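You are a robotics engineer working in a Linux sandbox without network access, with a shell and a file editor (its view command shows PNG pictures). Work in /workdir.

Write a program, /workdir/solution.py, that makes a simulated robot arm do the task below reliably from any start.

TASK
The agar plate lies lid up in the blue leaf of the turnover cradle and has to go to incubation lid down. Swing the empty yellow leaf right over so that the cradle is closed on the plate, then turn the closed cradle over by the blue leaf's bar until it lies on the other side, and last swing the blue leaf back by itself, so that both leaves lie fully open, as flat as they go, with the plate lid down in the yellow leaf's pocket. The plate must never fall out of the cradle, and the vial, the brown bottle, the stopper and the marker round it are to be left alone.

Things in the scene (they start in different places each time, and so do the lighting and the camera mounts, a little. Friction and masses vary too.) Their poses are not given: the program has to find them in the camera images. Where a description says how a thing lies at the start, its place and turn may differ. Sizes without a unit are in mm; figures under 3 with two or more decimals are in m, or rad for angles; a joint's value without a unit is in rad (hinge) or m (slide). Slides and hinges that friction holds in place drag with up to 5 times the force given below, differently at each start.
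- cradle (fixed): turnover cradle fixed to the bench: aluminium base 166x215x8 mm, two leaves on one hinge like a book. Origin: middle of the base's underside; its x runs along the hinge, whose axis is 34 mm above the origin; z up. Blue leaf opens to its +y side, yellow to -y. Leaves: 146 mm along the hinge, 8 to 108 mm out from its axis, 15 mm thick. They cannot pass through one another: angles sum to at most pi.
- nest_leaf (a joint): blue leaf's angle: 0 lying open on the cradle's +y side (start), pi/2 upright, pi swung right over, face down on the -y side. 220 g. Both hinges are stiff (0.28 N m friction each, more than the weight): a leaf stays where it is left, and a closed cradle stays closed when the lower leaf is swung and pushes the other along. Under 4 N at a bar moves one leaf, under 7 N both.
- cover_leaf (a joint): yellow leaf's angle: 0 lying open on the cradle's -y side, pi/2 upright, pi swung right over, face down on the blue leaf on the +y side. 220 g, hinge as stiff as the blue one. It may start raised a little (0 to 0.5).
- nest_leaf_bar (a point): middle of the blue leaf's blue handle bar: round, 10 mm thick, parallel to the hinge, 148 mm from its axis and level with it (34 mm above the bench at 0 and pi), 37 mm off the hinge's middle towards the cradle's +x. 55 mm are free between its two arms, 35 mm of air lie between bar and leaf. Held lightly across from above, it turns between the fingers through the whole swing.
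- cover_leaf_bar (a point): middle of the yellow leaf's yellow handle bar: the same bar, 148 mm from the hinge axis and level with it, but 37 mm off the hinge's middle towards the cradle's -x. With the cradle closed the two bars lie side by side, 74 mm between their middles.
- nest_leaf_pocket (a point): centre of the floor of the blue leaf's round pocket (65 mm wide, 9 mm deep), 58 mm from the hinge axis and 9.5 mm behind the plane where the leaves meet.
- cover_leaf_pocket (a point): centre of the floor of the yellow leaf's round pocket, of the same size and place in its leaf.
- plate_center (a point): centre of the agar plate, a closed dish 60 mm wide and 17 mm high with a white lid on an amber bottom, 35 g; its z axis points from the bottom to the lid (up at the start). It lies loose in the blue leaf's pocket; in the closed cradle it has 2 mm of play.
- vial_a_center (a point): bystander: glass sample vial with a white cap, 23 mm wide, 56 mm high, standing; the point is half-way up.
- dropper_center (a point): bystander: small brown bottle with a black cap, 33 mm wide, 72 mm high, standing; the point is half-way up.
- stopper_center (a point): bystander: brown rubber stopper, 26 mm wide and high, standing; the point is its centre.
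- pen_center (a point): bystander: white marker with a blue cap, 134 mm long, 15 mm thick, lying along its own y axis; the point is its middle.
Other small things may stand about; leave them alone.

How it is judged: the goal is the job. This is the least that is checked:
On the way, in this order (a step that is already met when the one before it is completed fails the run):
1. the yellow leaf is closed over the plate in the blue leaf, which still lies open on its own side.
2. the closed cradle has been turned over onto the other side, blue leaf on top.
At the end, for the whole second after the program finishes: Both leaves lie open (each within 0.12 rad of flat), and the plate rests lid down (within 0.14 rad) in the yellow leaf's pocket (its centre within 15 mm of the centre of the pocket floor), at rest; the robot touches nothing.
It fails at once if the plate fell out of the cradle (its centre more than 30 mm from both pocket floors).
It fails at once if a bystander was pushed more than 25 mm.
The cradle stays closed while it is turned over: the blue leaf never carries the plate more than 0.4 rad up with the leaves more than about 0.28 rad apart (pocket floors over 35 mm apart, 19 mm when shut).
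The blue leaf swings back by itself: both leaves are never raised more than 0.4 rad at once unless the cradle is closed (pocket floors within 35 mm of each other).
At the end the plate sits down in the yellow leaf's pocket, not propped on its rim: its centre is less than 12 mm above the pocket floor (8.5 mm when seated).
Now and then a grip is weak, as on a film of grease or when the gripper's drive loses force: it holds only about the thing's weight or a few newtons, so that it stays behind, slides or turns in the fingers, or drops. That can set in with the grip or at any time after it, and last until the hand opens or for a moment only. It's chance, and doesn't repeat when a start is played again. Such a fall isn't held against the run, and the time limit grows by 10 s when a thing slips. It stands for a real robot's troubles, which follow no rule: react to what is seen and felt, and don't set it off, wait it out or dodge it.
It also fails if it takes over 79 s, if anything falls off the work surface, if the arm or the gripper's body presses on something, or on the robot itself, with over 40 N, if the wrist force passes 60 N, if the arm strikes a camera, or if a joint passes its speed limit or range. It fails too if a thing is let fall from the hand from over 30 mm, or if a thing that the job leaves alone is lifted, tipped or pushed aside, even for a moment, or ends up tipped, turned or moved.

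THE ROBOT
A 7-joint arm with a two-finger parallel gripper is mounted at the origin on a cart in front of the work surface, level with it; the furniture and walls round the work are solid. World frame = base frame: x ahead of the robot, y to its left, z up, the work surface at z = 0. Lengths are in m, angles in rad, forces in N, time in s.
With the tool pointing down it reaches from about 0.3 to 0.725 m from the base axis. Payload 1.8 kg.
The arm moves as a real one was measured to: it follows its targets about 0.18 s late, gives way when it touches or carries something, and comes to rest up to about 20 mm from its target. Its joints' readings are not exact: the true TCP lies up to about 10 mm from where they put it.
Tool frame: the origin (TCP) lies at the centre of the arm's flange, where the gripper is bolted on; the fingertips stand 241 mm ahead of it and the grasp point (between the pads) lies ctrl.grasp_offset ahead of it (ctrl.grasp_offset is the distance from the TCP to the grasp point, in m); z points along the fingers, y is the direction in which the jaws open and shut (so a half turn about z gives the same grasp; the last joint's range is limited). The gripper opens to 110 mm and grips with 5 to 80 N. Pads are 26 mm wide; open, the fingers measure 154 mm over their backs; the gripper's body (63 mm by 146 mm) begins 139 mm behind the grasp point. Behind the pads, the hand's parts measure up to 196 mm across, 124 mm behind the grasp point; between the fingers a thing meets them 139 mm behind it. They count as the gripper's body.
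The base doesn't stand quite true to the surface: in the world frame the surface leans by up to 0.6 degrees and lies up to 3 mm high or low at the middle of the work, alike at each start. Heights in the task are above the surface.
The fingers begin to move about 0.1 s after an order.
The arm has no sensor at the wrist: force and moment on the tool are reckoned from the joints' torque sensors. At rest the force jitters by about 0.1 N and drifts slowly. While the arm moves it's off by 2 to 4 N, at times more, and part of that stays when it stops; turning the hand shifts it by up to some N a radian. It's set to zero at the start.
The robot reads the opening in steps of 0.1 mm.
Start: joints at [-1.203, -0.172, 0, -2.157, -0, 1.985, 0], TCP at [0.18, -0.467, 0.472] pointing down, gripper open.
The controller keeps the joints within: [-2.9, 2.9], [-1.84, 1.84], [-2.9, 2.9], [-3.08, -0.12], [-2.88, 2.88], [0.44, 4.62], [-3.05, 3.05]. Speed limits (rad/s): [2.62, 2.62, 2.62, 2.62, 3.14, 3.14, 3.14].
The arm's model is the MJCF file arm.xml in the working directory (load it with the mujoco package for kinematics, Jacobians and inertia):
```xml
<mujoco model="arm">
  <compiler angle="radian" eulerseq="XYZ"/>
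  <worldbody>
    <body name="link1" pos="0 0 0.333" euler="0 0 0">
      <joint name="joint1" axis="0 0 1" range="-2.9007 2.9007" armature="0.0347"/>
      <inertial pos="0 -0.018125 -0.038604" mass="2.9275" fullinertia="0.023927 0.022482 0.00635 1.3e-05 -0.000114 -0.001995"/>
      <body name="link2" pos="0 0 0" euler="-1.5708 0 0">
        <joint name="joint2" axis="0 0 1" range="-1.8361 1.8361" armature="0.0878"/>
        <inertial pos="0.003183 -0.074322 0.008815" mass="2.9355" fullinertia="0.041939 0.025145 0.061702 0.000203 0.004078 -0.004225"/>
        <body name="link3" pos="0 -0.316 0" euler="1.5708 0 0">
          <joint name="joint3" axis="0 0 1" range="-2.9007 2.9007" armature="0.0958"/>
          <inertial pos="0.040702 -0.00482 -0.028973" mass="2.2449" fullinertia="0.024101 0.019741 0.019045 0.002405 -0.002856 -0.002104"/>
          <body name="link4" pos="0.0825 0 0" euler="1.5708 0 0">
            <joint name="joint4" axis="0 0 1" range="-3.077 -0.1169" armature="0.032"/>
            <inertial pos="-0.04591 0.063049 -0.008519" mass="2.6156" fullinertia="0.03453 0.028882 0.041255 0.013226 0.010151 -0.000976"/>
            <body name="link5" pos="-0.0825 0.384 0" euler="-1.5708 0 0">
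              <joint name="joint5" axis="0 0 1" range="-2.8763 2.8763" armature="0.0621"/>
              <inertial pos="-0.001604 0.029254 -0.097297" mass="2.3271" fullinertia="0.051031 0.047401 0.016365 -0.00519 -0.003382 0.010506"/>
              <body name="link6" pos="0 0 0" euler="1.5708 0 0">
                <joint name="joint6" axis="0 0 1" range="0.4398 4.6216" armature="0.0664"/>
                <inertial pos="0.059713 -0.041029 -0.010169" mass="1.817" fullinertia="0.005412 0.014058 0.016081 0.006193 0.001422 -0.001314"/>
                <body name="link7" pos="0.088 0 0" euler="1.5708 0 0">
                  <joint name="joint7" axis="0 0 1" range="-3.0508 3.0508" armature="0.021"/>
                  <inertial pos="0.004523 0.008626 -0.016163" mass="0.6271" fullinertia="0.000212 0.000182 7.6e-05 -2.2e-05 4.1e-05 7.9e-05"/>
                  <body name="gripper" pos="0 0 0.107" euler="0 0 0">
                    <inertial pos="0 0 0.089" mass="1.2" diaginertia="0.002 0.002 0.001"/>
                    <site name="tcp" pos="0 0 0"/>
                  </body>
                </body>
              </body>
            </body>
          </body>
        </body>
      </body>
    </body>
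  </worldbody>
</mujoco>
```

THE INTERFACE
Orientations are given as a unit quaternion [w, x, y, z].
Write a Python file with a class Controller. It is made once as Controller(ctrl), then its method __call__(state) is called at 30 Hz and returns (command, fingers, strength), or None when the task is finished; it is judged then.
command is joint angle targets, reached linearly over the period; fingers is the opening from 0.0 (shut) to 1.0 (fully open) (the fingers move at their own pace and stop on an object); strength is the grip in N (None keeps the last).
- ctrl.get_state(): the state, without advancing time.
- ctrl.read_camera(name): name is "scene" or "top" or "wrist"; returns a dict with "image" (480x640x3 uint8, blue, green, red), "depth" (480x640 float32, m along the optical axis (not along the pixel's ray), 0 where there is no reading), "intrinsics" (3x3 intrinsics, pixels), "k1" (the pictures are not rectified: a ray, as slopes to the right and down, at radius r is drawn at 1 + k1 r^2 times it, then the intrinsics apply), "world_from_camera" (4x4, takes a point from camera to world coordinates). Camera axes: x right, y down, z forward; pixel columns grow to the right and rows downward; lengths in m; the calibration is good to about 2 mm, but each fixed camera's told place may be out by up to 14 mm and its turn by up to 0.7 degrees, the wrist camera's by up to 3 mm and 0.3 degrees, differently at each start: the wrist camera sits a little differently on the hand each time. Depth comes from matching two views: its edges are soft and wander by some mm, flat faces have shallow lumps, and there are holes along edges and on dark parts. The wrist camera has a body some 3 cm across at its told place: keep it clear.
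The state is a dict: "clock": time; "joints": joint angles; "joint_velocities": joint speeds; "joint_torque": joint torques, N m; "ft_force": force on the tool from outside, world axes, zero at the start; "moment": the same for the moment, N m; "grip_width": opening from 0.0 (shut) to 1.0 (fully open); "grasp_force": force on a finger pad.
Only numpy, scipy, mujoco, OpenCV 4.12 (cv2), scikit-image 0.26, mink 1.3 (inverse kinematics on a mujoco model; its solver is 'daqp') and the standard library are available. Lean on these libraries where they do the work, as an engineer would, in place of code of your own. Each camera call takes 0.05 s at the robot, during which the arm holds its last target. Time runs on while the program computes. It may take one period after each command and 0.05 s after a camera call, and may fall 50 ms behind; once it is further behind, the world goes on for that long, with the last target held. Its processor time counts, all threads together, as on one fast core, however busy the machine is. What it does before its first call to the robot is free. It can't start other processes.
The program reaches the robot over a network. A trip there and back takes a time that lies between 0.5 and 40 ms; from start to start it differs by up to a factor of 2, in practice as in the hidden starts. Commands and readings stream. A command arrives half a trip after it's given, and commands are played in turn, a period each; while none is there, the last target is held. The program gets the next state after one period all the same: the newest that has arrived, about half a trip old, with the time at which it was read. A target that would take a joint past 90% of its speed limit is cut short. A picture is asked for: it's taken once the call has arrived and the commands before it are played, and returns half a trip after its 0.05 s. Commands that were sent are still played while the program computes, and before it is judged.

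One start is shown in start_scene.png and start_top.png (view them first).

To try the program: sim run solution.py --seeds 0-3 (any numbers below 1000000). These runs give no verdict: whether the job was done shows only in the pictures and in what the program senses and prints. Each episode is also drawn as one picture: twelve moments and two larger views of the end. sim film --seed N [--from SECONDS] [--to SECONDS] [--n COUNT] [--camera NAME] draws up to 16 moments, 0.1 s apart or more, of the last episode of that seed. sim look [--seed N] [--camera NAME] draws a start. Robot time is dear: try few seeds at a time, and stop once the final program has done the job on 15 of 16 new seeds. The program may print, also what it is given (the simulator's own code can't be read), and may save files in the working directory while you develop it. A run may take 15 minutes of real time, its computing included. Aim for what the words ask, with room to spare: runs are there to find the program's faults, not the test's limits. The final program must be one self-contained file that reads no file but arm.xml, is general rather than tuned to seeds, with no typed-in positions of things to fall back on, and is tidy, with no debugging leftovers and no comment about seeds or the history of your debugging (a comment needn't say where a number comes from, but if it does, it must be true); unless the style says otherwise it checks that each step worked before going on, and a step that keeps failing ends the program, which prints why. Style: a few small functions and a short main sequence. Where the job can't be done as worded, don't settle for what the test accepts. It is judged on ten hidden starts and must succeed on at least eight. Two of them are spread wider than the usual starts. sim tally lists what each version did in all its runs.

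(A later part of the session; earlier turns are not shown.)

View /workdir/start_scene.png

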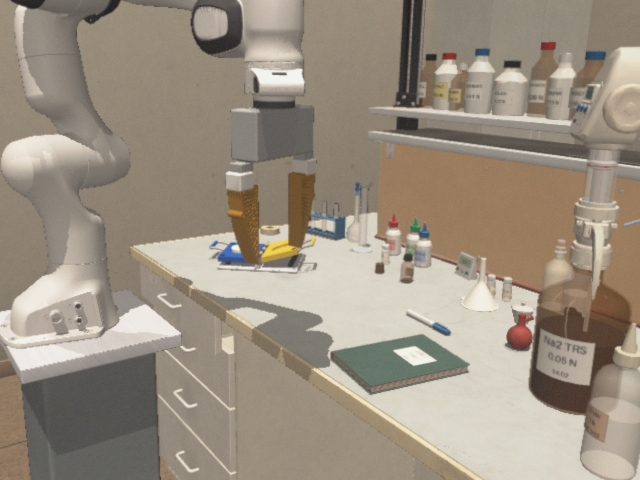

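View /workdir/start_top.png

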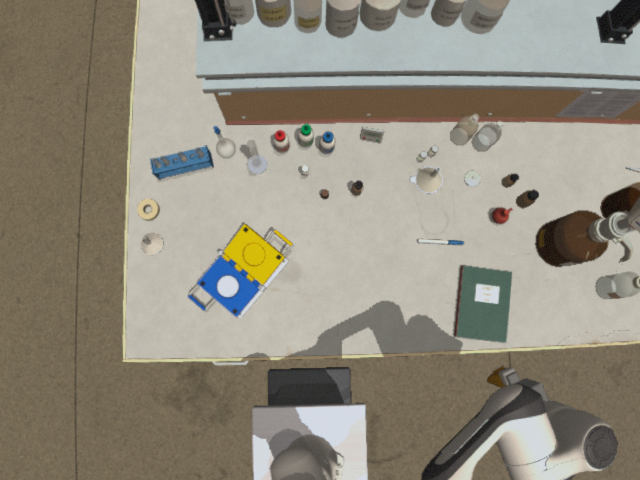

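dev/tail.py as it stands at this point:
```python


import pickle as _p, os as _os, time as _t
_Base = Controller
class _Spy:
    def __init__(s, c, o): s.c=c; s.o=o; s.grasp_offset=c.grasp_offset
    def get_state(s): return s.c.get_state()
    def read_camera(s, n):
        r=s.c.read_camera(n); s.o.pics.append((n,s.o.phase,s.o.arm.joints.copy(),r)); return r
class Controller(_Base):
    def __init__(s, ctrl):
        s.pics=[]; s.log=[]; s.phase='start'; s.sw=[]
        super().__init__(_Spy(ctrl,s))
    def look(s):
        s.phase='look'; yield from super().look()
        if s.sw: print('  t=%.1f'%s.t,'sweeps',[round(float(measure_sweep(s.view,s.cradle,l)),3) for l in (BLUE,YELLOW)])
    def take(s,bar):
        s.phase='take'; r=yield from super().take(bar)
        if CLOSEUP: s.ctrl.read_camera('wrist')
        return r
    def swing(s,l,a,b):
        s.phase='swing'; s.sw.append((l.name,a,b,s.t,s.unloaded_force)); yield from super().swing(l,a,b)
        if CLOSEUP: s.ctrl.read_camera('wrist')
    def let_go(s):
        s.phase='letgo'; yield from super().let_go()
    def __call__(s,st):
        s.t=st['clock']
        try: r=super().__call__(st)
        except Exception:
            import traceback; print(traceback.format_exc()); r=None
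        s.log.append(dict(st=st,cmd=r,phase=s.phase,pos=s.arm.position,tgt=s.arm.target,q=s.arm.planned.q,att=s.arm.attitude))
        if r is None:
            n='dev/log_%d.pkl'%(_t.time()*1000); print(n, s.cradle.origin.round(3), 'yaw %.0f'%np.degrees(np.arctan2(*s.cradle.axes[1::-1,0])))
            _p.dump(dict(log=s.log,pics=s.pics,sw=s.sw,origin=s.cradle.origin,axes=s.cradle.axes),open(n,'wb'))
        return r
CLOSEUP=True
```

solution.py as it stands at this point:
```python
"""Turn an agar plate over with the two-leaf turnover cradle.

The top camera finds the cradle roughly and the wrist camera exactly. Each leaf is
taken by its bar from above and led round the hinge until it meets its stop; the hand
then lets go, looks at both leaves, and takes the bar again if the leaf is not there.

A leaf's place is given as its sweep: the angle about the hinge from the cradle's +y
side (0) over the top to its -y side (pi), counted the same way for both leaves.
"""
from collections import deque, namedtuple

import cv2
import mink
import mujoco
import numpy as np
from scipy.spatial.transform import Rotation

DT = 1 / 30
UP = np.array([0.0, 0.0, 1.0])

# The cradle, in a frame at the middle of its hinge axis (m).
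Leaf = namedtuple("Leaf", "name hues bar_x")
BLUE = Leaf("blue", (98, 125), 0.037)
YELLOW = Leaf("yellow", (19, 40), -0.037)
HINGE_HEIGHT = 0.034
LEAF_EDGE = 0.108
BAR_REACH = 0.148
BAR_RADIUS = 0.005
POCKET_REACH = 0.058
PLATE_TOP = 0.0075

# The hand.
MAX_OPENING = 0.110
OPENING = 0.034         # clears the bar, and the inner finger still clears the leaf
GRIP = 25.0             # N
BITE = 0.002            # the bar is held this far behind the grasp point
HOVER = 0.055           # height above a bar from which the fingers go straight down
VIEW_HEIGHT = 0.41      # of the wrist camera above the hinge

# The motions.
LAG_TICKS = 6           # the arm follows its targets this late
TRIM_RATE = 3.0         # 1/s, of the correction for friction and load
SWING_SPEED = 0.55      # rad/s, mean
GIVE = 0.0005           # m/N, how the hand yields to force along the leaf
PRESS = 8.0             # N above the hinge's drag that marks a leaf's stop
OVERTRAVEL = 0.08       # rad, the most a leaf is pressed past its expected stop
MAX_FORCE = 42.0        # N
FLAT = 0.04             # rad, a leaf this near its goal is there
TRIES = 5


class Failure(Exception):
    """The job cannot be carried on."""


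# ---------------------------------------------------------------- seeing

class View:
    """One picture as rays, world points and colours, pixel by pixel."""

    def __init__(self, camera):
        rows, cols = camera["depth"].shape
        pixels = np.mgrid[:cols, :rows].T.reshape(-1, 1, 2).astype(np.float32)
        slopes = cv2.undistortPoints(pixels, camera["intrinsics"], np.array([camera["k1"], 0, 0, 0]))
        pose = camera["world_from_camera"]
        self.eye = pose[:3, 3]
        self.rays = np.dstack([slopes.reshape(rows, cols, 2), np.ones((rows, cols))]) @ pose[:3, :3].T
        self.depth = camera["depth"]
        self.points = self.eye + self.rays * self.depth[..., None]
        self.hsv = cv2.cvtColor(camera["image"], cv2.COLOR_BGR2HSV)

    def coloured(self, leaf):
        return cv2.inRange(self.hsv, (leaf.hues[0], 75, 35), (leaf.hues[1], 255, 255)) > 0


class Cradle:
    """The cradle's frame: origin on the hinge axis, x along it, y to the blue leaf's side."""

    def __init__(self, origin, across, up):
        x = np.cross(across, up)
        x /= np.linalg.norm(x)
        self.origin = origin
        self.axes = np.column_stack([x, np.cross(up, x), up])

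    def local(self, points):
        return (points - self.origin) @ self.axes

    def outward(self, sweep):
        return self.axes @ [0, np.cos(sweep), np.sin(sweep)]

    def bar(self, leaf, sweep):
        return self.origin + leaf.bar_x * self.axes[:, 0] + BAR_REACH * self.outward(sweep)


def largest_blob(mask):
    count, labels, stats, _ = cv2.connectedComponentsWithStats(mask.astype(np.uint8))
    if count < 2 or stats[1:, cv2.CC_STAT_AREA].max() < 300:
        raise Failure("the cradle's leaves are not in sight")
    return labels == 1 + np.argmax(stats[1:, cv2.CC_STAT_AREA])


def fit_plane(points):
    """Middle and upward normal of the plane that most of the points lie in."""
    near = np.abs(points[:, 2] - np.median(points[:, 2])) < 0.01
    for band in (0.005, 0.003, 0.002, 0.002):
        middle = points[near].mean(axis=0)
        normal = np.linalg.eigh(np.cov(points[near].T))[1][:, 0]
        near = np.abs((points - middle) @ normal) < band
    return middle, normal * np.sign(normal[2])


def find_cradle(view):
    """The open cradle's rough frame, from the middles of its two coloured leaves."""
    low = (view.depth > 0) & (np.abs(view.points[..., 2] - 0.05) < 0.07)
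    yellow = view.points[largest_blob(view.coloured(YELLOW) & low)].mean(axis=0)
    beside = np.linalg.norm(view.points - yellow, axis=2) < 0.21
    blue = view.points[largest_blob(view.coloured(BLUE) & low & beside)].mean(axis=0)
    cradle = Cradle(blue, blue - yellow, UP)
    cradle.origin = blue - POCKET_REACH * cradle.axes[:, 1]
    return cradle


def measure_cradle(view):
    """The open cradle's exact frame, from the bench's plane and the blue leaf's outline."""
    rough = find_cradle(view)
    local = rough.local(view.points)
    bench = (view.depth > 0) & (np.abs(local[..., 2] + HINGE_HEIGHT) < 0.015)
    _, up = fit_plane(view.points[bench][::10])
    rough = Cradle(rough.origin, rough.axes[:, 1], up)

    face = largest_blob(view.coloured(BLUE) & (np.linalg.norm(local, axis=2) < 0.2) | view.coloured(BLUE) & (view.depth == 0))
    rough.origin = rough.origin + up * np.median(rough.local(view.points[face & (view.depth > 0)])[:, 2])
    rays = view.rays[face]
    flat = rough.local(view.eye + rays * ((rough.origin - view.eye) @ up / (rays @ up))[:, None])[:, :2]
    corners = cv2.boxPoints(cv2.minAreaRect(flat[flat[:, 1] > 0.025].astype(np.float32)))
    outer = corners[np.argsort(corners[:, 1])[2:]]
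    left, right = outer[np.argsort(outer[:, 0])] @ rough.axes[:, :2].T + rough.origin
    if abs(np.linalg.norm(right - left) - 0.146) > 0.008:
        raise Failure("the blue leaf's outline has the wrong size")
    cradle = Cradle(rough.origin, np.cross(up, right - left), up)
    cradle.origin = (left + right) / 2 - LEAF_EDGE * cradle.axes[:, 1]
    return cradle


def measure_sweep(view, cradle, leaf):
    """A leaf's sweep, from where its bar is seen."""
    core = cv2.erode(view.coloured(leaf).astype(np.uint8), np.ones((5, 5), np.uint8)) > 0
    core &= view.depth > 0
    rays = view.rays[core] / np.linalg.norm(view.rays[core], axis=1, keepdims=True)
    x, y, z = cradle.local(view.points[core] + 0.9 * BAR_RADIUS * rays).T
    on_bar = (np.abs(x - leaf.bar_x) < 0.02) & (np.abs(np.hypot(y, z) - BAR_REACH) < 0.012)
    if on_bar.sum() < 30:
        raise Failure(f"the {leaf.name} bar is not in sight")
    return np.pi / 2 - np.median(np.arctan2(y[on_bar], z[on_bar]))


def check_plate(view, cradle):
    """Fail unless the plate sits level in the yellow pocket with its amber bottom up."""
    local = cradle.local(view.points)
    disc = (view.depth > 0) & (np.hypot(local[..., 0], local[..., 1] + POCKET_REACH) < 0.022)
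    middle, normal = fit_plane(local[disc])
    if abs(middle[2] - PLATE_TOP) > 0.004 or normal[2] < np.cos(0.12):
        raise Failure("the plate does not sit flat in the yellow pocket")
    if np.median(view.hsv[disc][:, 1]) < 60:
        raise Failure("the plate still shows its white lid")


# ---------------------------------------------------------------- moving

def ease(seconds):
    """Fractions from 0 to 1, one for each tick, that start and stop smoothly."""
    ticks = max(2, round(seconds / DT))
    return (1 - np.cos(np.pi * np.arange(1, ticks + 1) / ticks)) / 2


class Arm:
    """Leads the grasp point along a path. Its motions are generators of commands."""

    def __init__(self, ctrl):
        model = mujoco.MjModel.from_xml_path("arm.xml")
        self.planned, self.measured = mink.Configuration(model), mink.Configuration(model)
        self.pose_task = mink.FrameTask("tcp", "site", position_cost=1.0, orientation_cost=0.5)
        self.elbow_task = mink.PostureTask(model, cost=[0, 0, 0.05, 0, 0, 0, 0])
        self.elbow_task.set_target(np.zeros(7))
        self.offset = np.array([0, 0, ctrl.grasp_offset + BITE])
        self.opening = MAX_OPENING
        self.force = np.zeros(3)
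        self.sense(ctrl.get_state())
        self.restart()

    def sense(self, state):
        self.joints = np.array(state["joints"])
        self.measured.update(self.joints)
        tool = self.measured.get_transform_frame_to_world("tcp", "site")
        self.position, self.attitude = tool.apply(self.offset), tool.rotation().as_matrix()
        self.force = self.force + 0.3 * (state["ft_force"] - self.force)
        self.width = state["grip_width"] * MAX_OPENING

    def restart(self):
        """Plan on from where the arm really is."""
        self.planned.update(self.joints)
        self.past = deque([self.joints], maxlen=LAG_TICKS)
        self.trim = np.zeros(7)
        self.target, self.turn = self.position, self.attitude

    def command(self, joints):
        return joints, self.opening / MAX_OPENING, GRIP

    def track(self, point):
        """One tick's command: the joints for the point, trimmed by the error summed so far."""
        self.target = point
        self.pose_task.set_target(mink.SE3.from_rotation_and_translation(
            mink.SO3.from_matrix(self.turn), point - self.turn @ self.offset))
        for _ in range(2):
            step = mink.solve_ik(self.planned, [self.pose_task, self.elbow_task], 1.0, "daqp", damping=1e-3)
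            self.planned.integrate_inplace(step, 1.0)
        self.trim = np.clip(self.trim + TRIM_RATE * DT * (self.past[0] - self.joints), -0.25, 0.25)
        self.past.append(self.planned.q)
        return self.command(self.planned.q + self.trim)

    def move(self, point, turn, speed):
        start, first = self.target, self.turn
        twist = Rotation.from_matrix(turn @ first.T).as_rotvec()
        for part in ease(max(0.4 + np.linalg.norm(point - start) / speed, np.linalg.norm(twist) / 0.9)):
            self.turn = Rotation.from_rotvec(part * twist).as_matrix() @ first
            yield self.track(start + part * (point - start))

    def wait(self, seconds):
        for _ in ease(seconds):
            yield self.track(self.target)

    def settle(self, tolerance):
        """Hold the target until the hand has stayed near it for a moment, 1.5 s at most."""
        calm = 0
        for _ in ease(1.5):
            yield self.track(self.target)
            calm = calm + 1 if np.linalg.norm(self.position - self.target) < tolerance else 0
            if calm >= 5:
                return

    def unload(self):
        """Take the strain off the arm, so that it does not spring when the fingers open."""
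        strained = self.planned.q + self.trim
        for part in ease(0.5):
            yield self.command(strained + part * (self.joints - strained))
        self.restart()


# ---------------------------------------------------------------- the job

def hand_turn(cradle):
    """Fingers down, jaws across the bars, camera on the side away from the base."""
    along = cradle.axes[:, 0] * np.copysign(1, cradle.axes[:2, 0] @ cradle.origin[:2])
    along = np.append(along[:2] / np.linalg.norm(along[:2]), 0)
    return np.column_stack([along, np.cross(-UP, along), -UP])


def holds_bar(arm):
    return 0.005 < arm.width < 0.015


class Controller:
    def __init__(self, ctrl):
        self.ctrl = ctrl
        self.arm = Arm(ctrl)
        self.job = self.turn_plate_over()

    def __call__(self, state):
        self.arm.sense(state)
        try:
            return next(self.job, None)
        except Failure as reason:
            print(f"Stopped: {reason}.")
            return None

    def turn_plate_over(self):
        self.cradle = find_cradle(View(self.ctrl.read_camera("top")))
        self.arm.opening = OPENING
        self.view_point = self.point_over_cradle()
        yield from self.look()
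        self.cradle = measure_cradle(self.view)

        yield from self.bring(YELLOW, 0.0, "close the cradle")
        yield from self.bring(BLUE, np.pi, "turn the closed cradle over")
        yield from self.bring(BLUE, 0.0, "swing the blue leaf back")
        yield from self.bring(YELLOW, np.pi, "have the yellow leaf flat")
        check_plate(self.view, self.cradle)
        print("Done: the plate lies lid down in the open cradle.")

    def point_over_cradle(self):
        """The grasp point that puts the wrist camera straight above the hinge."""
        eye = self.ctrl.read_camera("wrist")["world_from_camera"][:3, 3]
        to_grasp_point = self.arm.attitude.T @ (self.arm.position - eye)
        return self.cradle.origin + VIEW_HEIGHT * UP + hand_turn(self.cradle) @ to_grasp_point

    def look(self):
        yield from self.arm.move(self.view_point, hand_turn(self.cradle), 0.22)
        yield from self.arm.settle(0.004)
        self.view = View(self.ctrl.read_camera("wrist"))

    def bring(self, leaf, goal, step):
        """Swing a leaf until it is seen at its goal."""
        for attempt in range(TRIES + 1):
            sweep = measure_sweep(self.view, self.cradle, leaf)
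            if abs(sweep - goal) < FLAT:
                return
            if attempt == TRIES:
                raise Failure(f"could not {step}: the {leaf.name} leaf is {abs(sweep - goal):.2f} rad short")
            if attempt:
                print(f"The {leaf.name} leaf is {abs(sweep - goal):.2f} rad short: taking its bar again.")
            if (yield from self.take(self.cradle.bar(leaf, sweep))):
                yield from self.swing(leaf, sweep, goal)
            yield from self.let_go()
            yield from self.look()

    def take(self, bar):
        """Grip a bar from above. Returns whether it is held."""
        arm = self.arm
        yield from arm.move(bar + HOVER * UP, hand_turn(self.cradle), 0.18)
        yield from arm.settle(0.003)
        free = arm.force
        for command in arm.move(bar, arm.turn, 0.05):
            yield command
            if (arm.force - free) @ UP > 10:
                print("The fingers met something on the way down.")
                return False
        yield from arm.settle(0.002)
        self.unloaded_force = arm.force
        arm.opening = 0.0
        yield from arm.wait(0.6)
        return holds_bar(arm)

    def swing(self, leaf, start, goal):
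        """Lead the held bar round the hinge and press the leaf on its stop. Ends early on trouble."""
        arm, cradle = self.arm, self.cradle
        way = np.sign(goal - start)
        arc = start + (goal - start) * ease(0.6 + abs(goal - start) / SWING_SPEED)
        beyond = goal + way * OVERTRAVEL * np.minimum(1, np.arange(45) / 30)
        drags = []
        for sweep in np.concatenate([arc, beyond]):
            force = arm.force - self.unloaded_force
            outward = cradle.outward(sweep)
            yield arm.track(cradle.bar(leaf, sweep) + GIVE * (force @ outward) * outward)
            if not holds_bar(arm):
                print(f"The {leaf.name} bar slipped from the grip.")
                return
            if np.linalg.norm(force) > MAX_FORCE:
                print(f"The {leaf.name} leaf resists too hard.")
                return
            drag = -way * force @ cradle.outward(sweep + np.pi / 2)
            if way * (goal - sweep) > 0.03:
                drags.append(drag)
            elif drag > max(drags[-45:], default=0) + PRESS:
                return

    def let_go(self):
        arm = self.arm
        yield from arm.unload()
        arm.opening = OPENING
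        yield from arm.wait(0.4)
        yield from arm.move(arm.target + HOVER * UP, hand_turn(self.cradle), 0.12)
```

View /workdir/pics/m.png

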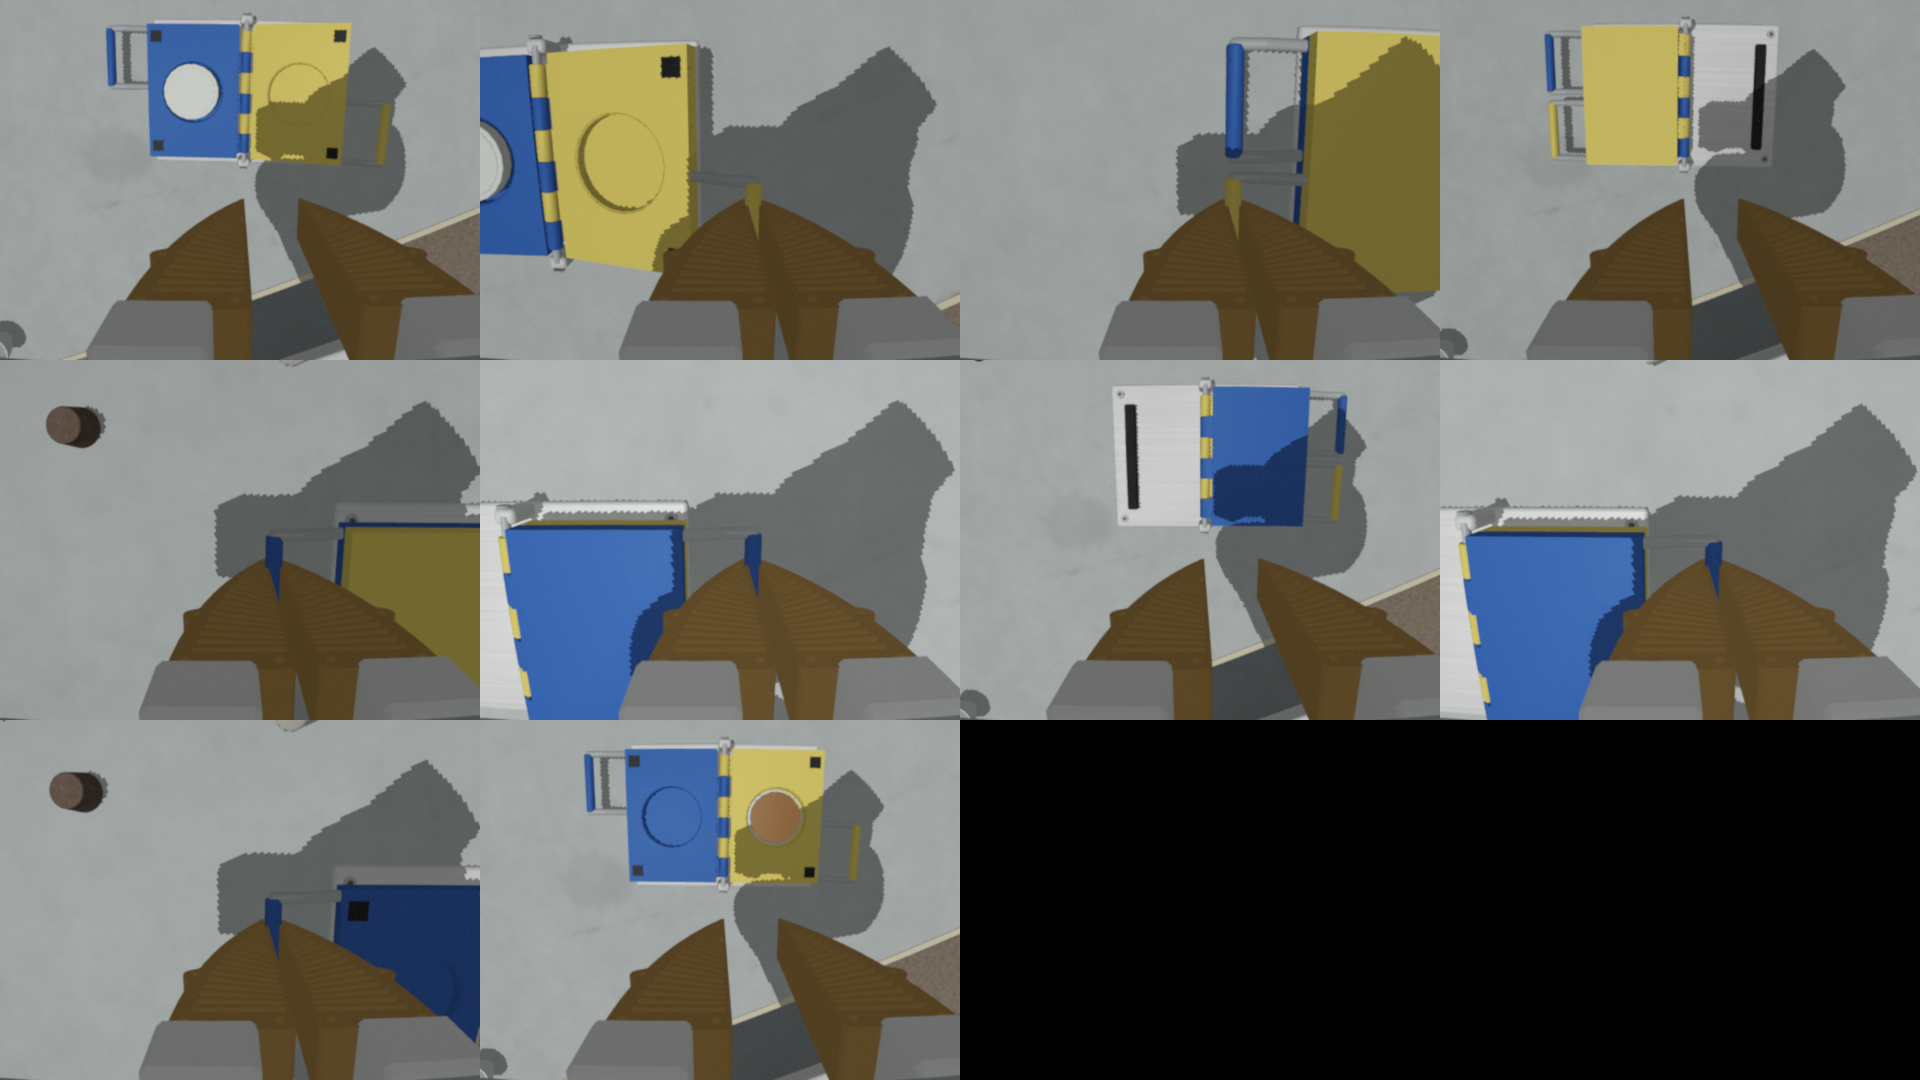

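```bash
cd /workdir; python - <<'E'
s=open('solution.py').read()
def rep(a,b):
    global s
    assert s.count(a)==1,a
    s=s.replace(a,b)
rep('''"name hues bar_x")
BLUE = Leaf("blue", (98, 125), 0.037)
YELLOW = Leaf("yellow", (19, 40), -0.037)
HINGE_HEIGHT = 0.034
''','''"name hsv_low hsv_high bar_x")
BLUE = Leaf("blue", (98, 105, 25), (125, 255, 255), 0.037)
YELLOW = Leaf("yellow", (19, 75, 35), (42, 255, 255), -0.037)
HINGE_HEIGHT = 0.034
LEAF_LENGTH = 0.146
''')
rep("(leaf.hues[0], 75, 35), (leaf.hues[1], 255, 255)","leaf.hsv_low, leaf.hsv_high")
rep("OPENING = 0.034 ","OPENING = 0.032 ")
rep("GRIP = 25.0 ","GRIP = 30.0 ")
rep('''above the hinge

''','''above the hinge
VIEW_AHEAD = 0.012      # the camera stands this far out, to centre the cradle in its picture

''')
rep("GIVE = 0.0005           # m/N, how the hand yields to force along the leaf","GIVE = 0.0008           # m/N, how the hand yields to forces that do not turn the leaf\nOFF_ARC = 0.012         # this far inside the bar's arc, the hand has slid down over the bar")
rep("MAX_FORCE = 42.0","MAX_FORCE = 45.0")
rep("FLAT = 0.04 ","FLAT = 0.03 ")
rep('''    low = (view.depth > 0) & (np.abs(view.points[..., 2] - 0.05) < 0.07)
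''','''    in_reach = np.linalg.norm(view.points[..., :2], axis=2) < 0.85
    low = (view.depth > 0) & in_reach & (np.abs(view.points[..., 2] - 0.06) < 0.07)
''')
a=s.index("    local = rough.local(view.points)\n    bench");b=s.index("    outer = corners")
s=s[:a]+'''    local = rough.local(view.points)
    bench = (view.depth > 0) & (np.abs(local[..., 2] + HINGE_HEIGHT) < 0.015)
    _, up = fit_plane(view.points[bench][::10])
    rough = Cradle(rough.origin, rough.axes[:, 1], up)

    # Depth is soft at edges, so the outline is where the rays meet the leaf's plane.
    face = largest_blob(view.coloured(BLUE) & (np.linalg.norm(local, axis=2) < 0.2))
    rough.origin = rough.origin + up * np.median(rough.local(view.points[face])[:, 2])
    rays = view.rays[face]
    flat = rough.local(view.eye + rays * ((rough.origin - view.eye) @ up / (rays @ up))[:, None])[:, :2]
    clear_of_hinge = flat[:, 1] > 0.025
    corners = cv2.boxPoints(cv2.minAreaRect(flat[clear_of_hinge].astype(np.float32)))
'''+s[b:]
rep("- 0.146) >","- LEAF_LENGTH) >")
rep('''        self.job = self.turn''','''        self.hand_error = np.zeros(3)  # where the hand met the last bar, from where that was seen
        self.job = self.turn''')
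rep('''        return self.cradle.origin + VIEW_HEIGHT * UP + hand_turn(self.cradle) @ to_grasp_point''','''        return self.cradle.origin + hand_turn(self.cradle) @ (to_grasp_point + [VIEW_AHEAD, 0, -VIEW_HEIGHT])''')
rep("puts the wrist camera straight above","puts the wrist camera above")
rep("        yield from self.arm.settle(0.004)\n","        yield from self.arm.wait(0.4)\n")
a=s.index("    def take(self")
s=s[:a]+'''    def take(self, bar):
        """Grip a bar from above. Returns whether it is held."""
        arm, across = self.arm, self.cradle.axes[:, 1]
        yield from arm.move(bar + self.hand_error + HOVER * UP, hand_turn(self.cradle), 0.18)
        yield from arm.settle(0.004)
        free = arm.force
        for command in arm.move(bar + self.hand_error, arm.turn, 0.05):
            yield command
            if (arm.force - free) @ UP > 10:
                print("The fingers met something on the way down.")
                return False
        yield from arm.settle(0.003)
        self.free_force = arm.force
        arm.opening = 0.0
        yield from arm.wait(0.5)
        if not holds_bar(arm):
            print("The fingers did not close on the bar.")
            return False
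        self.hand_error = across * ((arm.position - bar) @ across)
        return True

    def swing(self, leaf, start, goal):
        """Lead the held bar round the hinge and press the leaf on its stop. Ends early on trouble."""
        arm, cradle = self.arm, self.cradle
        way = np.sign(goal - start)
        arc = start + (goal - start) * ease(0.6 + abs(goal - start) / SWING_SPEED)
        beyond = goal + way * OVERTRAVEL * np.minimum(1, np.arange(45) / 30)
        drags = deque([0.0], maxlen=45)
        for sweep in np.concatenate([arc, beyond]):
            force = arm.force - self.free_force
            ahead = way * cradle.outward(sweep + np.pi / 2)
            drag = -force @ ahead
            yield arm.track(cradle.bar(leaf, sweep) + self.hand_error + GIVE * (force + drag * ahead))
            trouble = self.trouble(force)
            if trouble:
                print(f"The {leaf.name} leaf's {trouble}.")
                return
            if way * (goal - sweep) > 0.03:
                drags.append(drag)
            elif drag > max(drags) + PRESS:
                return

    def trouble(self, force):
        """What is wrong with the hold on the bar, if anything."""
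        _, y, z = self.cradle.local(self.arm.position - self.hand_error)
        if not holds_bar(self.arm):
            return "bar has slipped from the grip"
        if np.hypot(y, z) < BAR_REACH - OFF_ARC:
            return "bar is sliding up the fingers"
        if np.linalg.norm(force) > MAX_FORCE:
            return "hinge resists too hard"
        return None

    def let_go(self):
        """Open the fingers and draw them straight up, until they clear the bar's arc."""
        arm = self.arm
        yield from arm.unload()
        arm.opening = OPENING
        yield from arm.wait(0.35)
        _, y, z = self.cradle.local(arm.position - self.hand_error)
        under_arc = max(0.0, np.sqrt(max(0.0, BAR_REACH**2 - y**2)) - z)
        yield from arm.move(arm.target + (under_arc + HOVER) * UP, hand_turn(self.cradle), 0.14)
'''
rep("0.005 < arm.width","0.003 < arm.width")
open('solution.py','w').write(s)
t=open('dev/tail.py').read()
t=t.replace("CLOSEUP=True","CLOSEUP=False").replace("s.unloaded_force","s.free_force").replace("for l in (BLUE,YELLOW)])","for l in (BLUE,YELLOW)],'err %.1f'%(s.hand_error@s.cradle.axes[:,1]*1e3))")
open('dev/tail.py','w').write(t)
E
rm pics/look_*; for s in $(seq 100 139); do sim look --seed $s --camera top >/dev/null; done
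python - <<'E'
import cv2,glob,numpy as np
I=[]
for f in sorted(glob.glob('/workdir/pics/look_*'))+['/workdir/start_top.png']:
    im=cv2.imread(f);c=im[150:360,170:450];I.append(c);h=cv2.cvtColor(c,cv2.COLOR_BGR2HSV);o=[]
    for lo,hi in [((90,70,20),(135,255,255)),((12,70,20),(50,255,255))]:
        n,l,st,_=cv2.connectedComponentsWithStats(cv2.inRange(h,lo,hi));m=cv2.erode((l==1+st[1:,4].argmax()).astype('u1'),np.ones((3,3)))>0
        o.append(np.percentile(h[m],[5,95],axis=0).T.ravel().astype(int))
    print(*o)
cv2.imwrite('/workdir/pics/m.png',np.vstack([np.hstack(I[i:i+7]) for i in range(0,35,7)]))
E
```

View /workdir/pics/m.png

```text
[109 110 147 156 186 206] [ 27  30 184 211 189 216]
[109 110 185 198 193 220] [ 23  24 241 243 185 221]
[109 110 162 172 198 216] [ 25  26 201 244 185 226]
[108 109 179 194 187 216] [ 27  29 241 243 181 211]
[108 109 191 206 191 212] [ 25  26 242 244 192 224]
[108 109 166 181 198 224] [ 26  27 240 243 168 217]
[107 109 192 217 172 195] [ 26  26 240 244 183 222]
[108 109 191 213 183 210] [ 28  31 241 243 190 210]
[108 109 181 195 195 220] [ 27  29 241 244 208 228]
[109 110 177 191 190 214] [ 25  26 242 244 194 224]
[107 109 194 215 182 197] [ 24  25 240 244 178 232]
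[108 109 184 208 128 186] [ 24  25 240 244 177 227]
[108 109 188 202 172 191] [ 25  27 242 244 195 224]
[109 110 154 164 198 220] [ 28  30 175 190 197 215]
[107 108 178 192 193 212] [ 28  31 240 242 169 200]
[108 110 137 180 193 214] [ 29  31 143 222 189 203]
[110 111 162 172 194 214] [ 27  30 194 215 186 205]
[108 109 191 218 133 205] [ 24  26 238 244 151 227]
[109 110 192 212 175 201] [ 24  25 241 243 180 215]
[108 109 168 190 203 225] [ 26  27 240 244 193 226]
[108 109 181 194 195 219] [ 25  26 240 243 167 209]
[110 111 160 172 181 197] [ 25  27 202 225 217 233]
[109 111 153 162 196 214] [ 23  24 165 193 176 209]
[108 109 200 216 182 199] [ 26  29 241 244 193 241]
[108 109 182 194 174 193] [ 26  28 243 244 210 231]
[110 111 156 166 200 218] [ 28  31 180 202 192 216]
[108 109 181 205 169 192] [ 24  25 241 244 181 222]
[109 111 168 180 182 201] [ 24  25 204 225 213 230]
[108 109 191 209 182 206] [ 25  25 241 243 181 215]
[108 109 178 193 175 196] [ 24  24 239 242 166 201]
[108 109 174 187 187 216] [ 28  29 241 243 181 215]
[108 109 179 195 173 200] [ 27  28 240 243 180 215]
[107 109 192 214 131 190] [ 25  26 242 244 193 226]
[110 111 161 179 173 202] [ 23  25 196 243 180 214]
[108 109 189 205 189 208] [ 25  27 242 243 199 220]
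[109 110 161 171 176 184] [ 14  20  79  92 120 222]
[109 110 146 176 199 215] [ 28  30 160 183 194 207]
[108 109 164 178 187 218] [ 28  31 221 243 191 210]
[110 111 148 160 195 213] [ 23  24 178 190 215 231]
[110 110 172 183 190 213] [ 24  25 223 243 183 217]
[107 108 195 212 167 187] [ 25  27 241 243 185 215]
```

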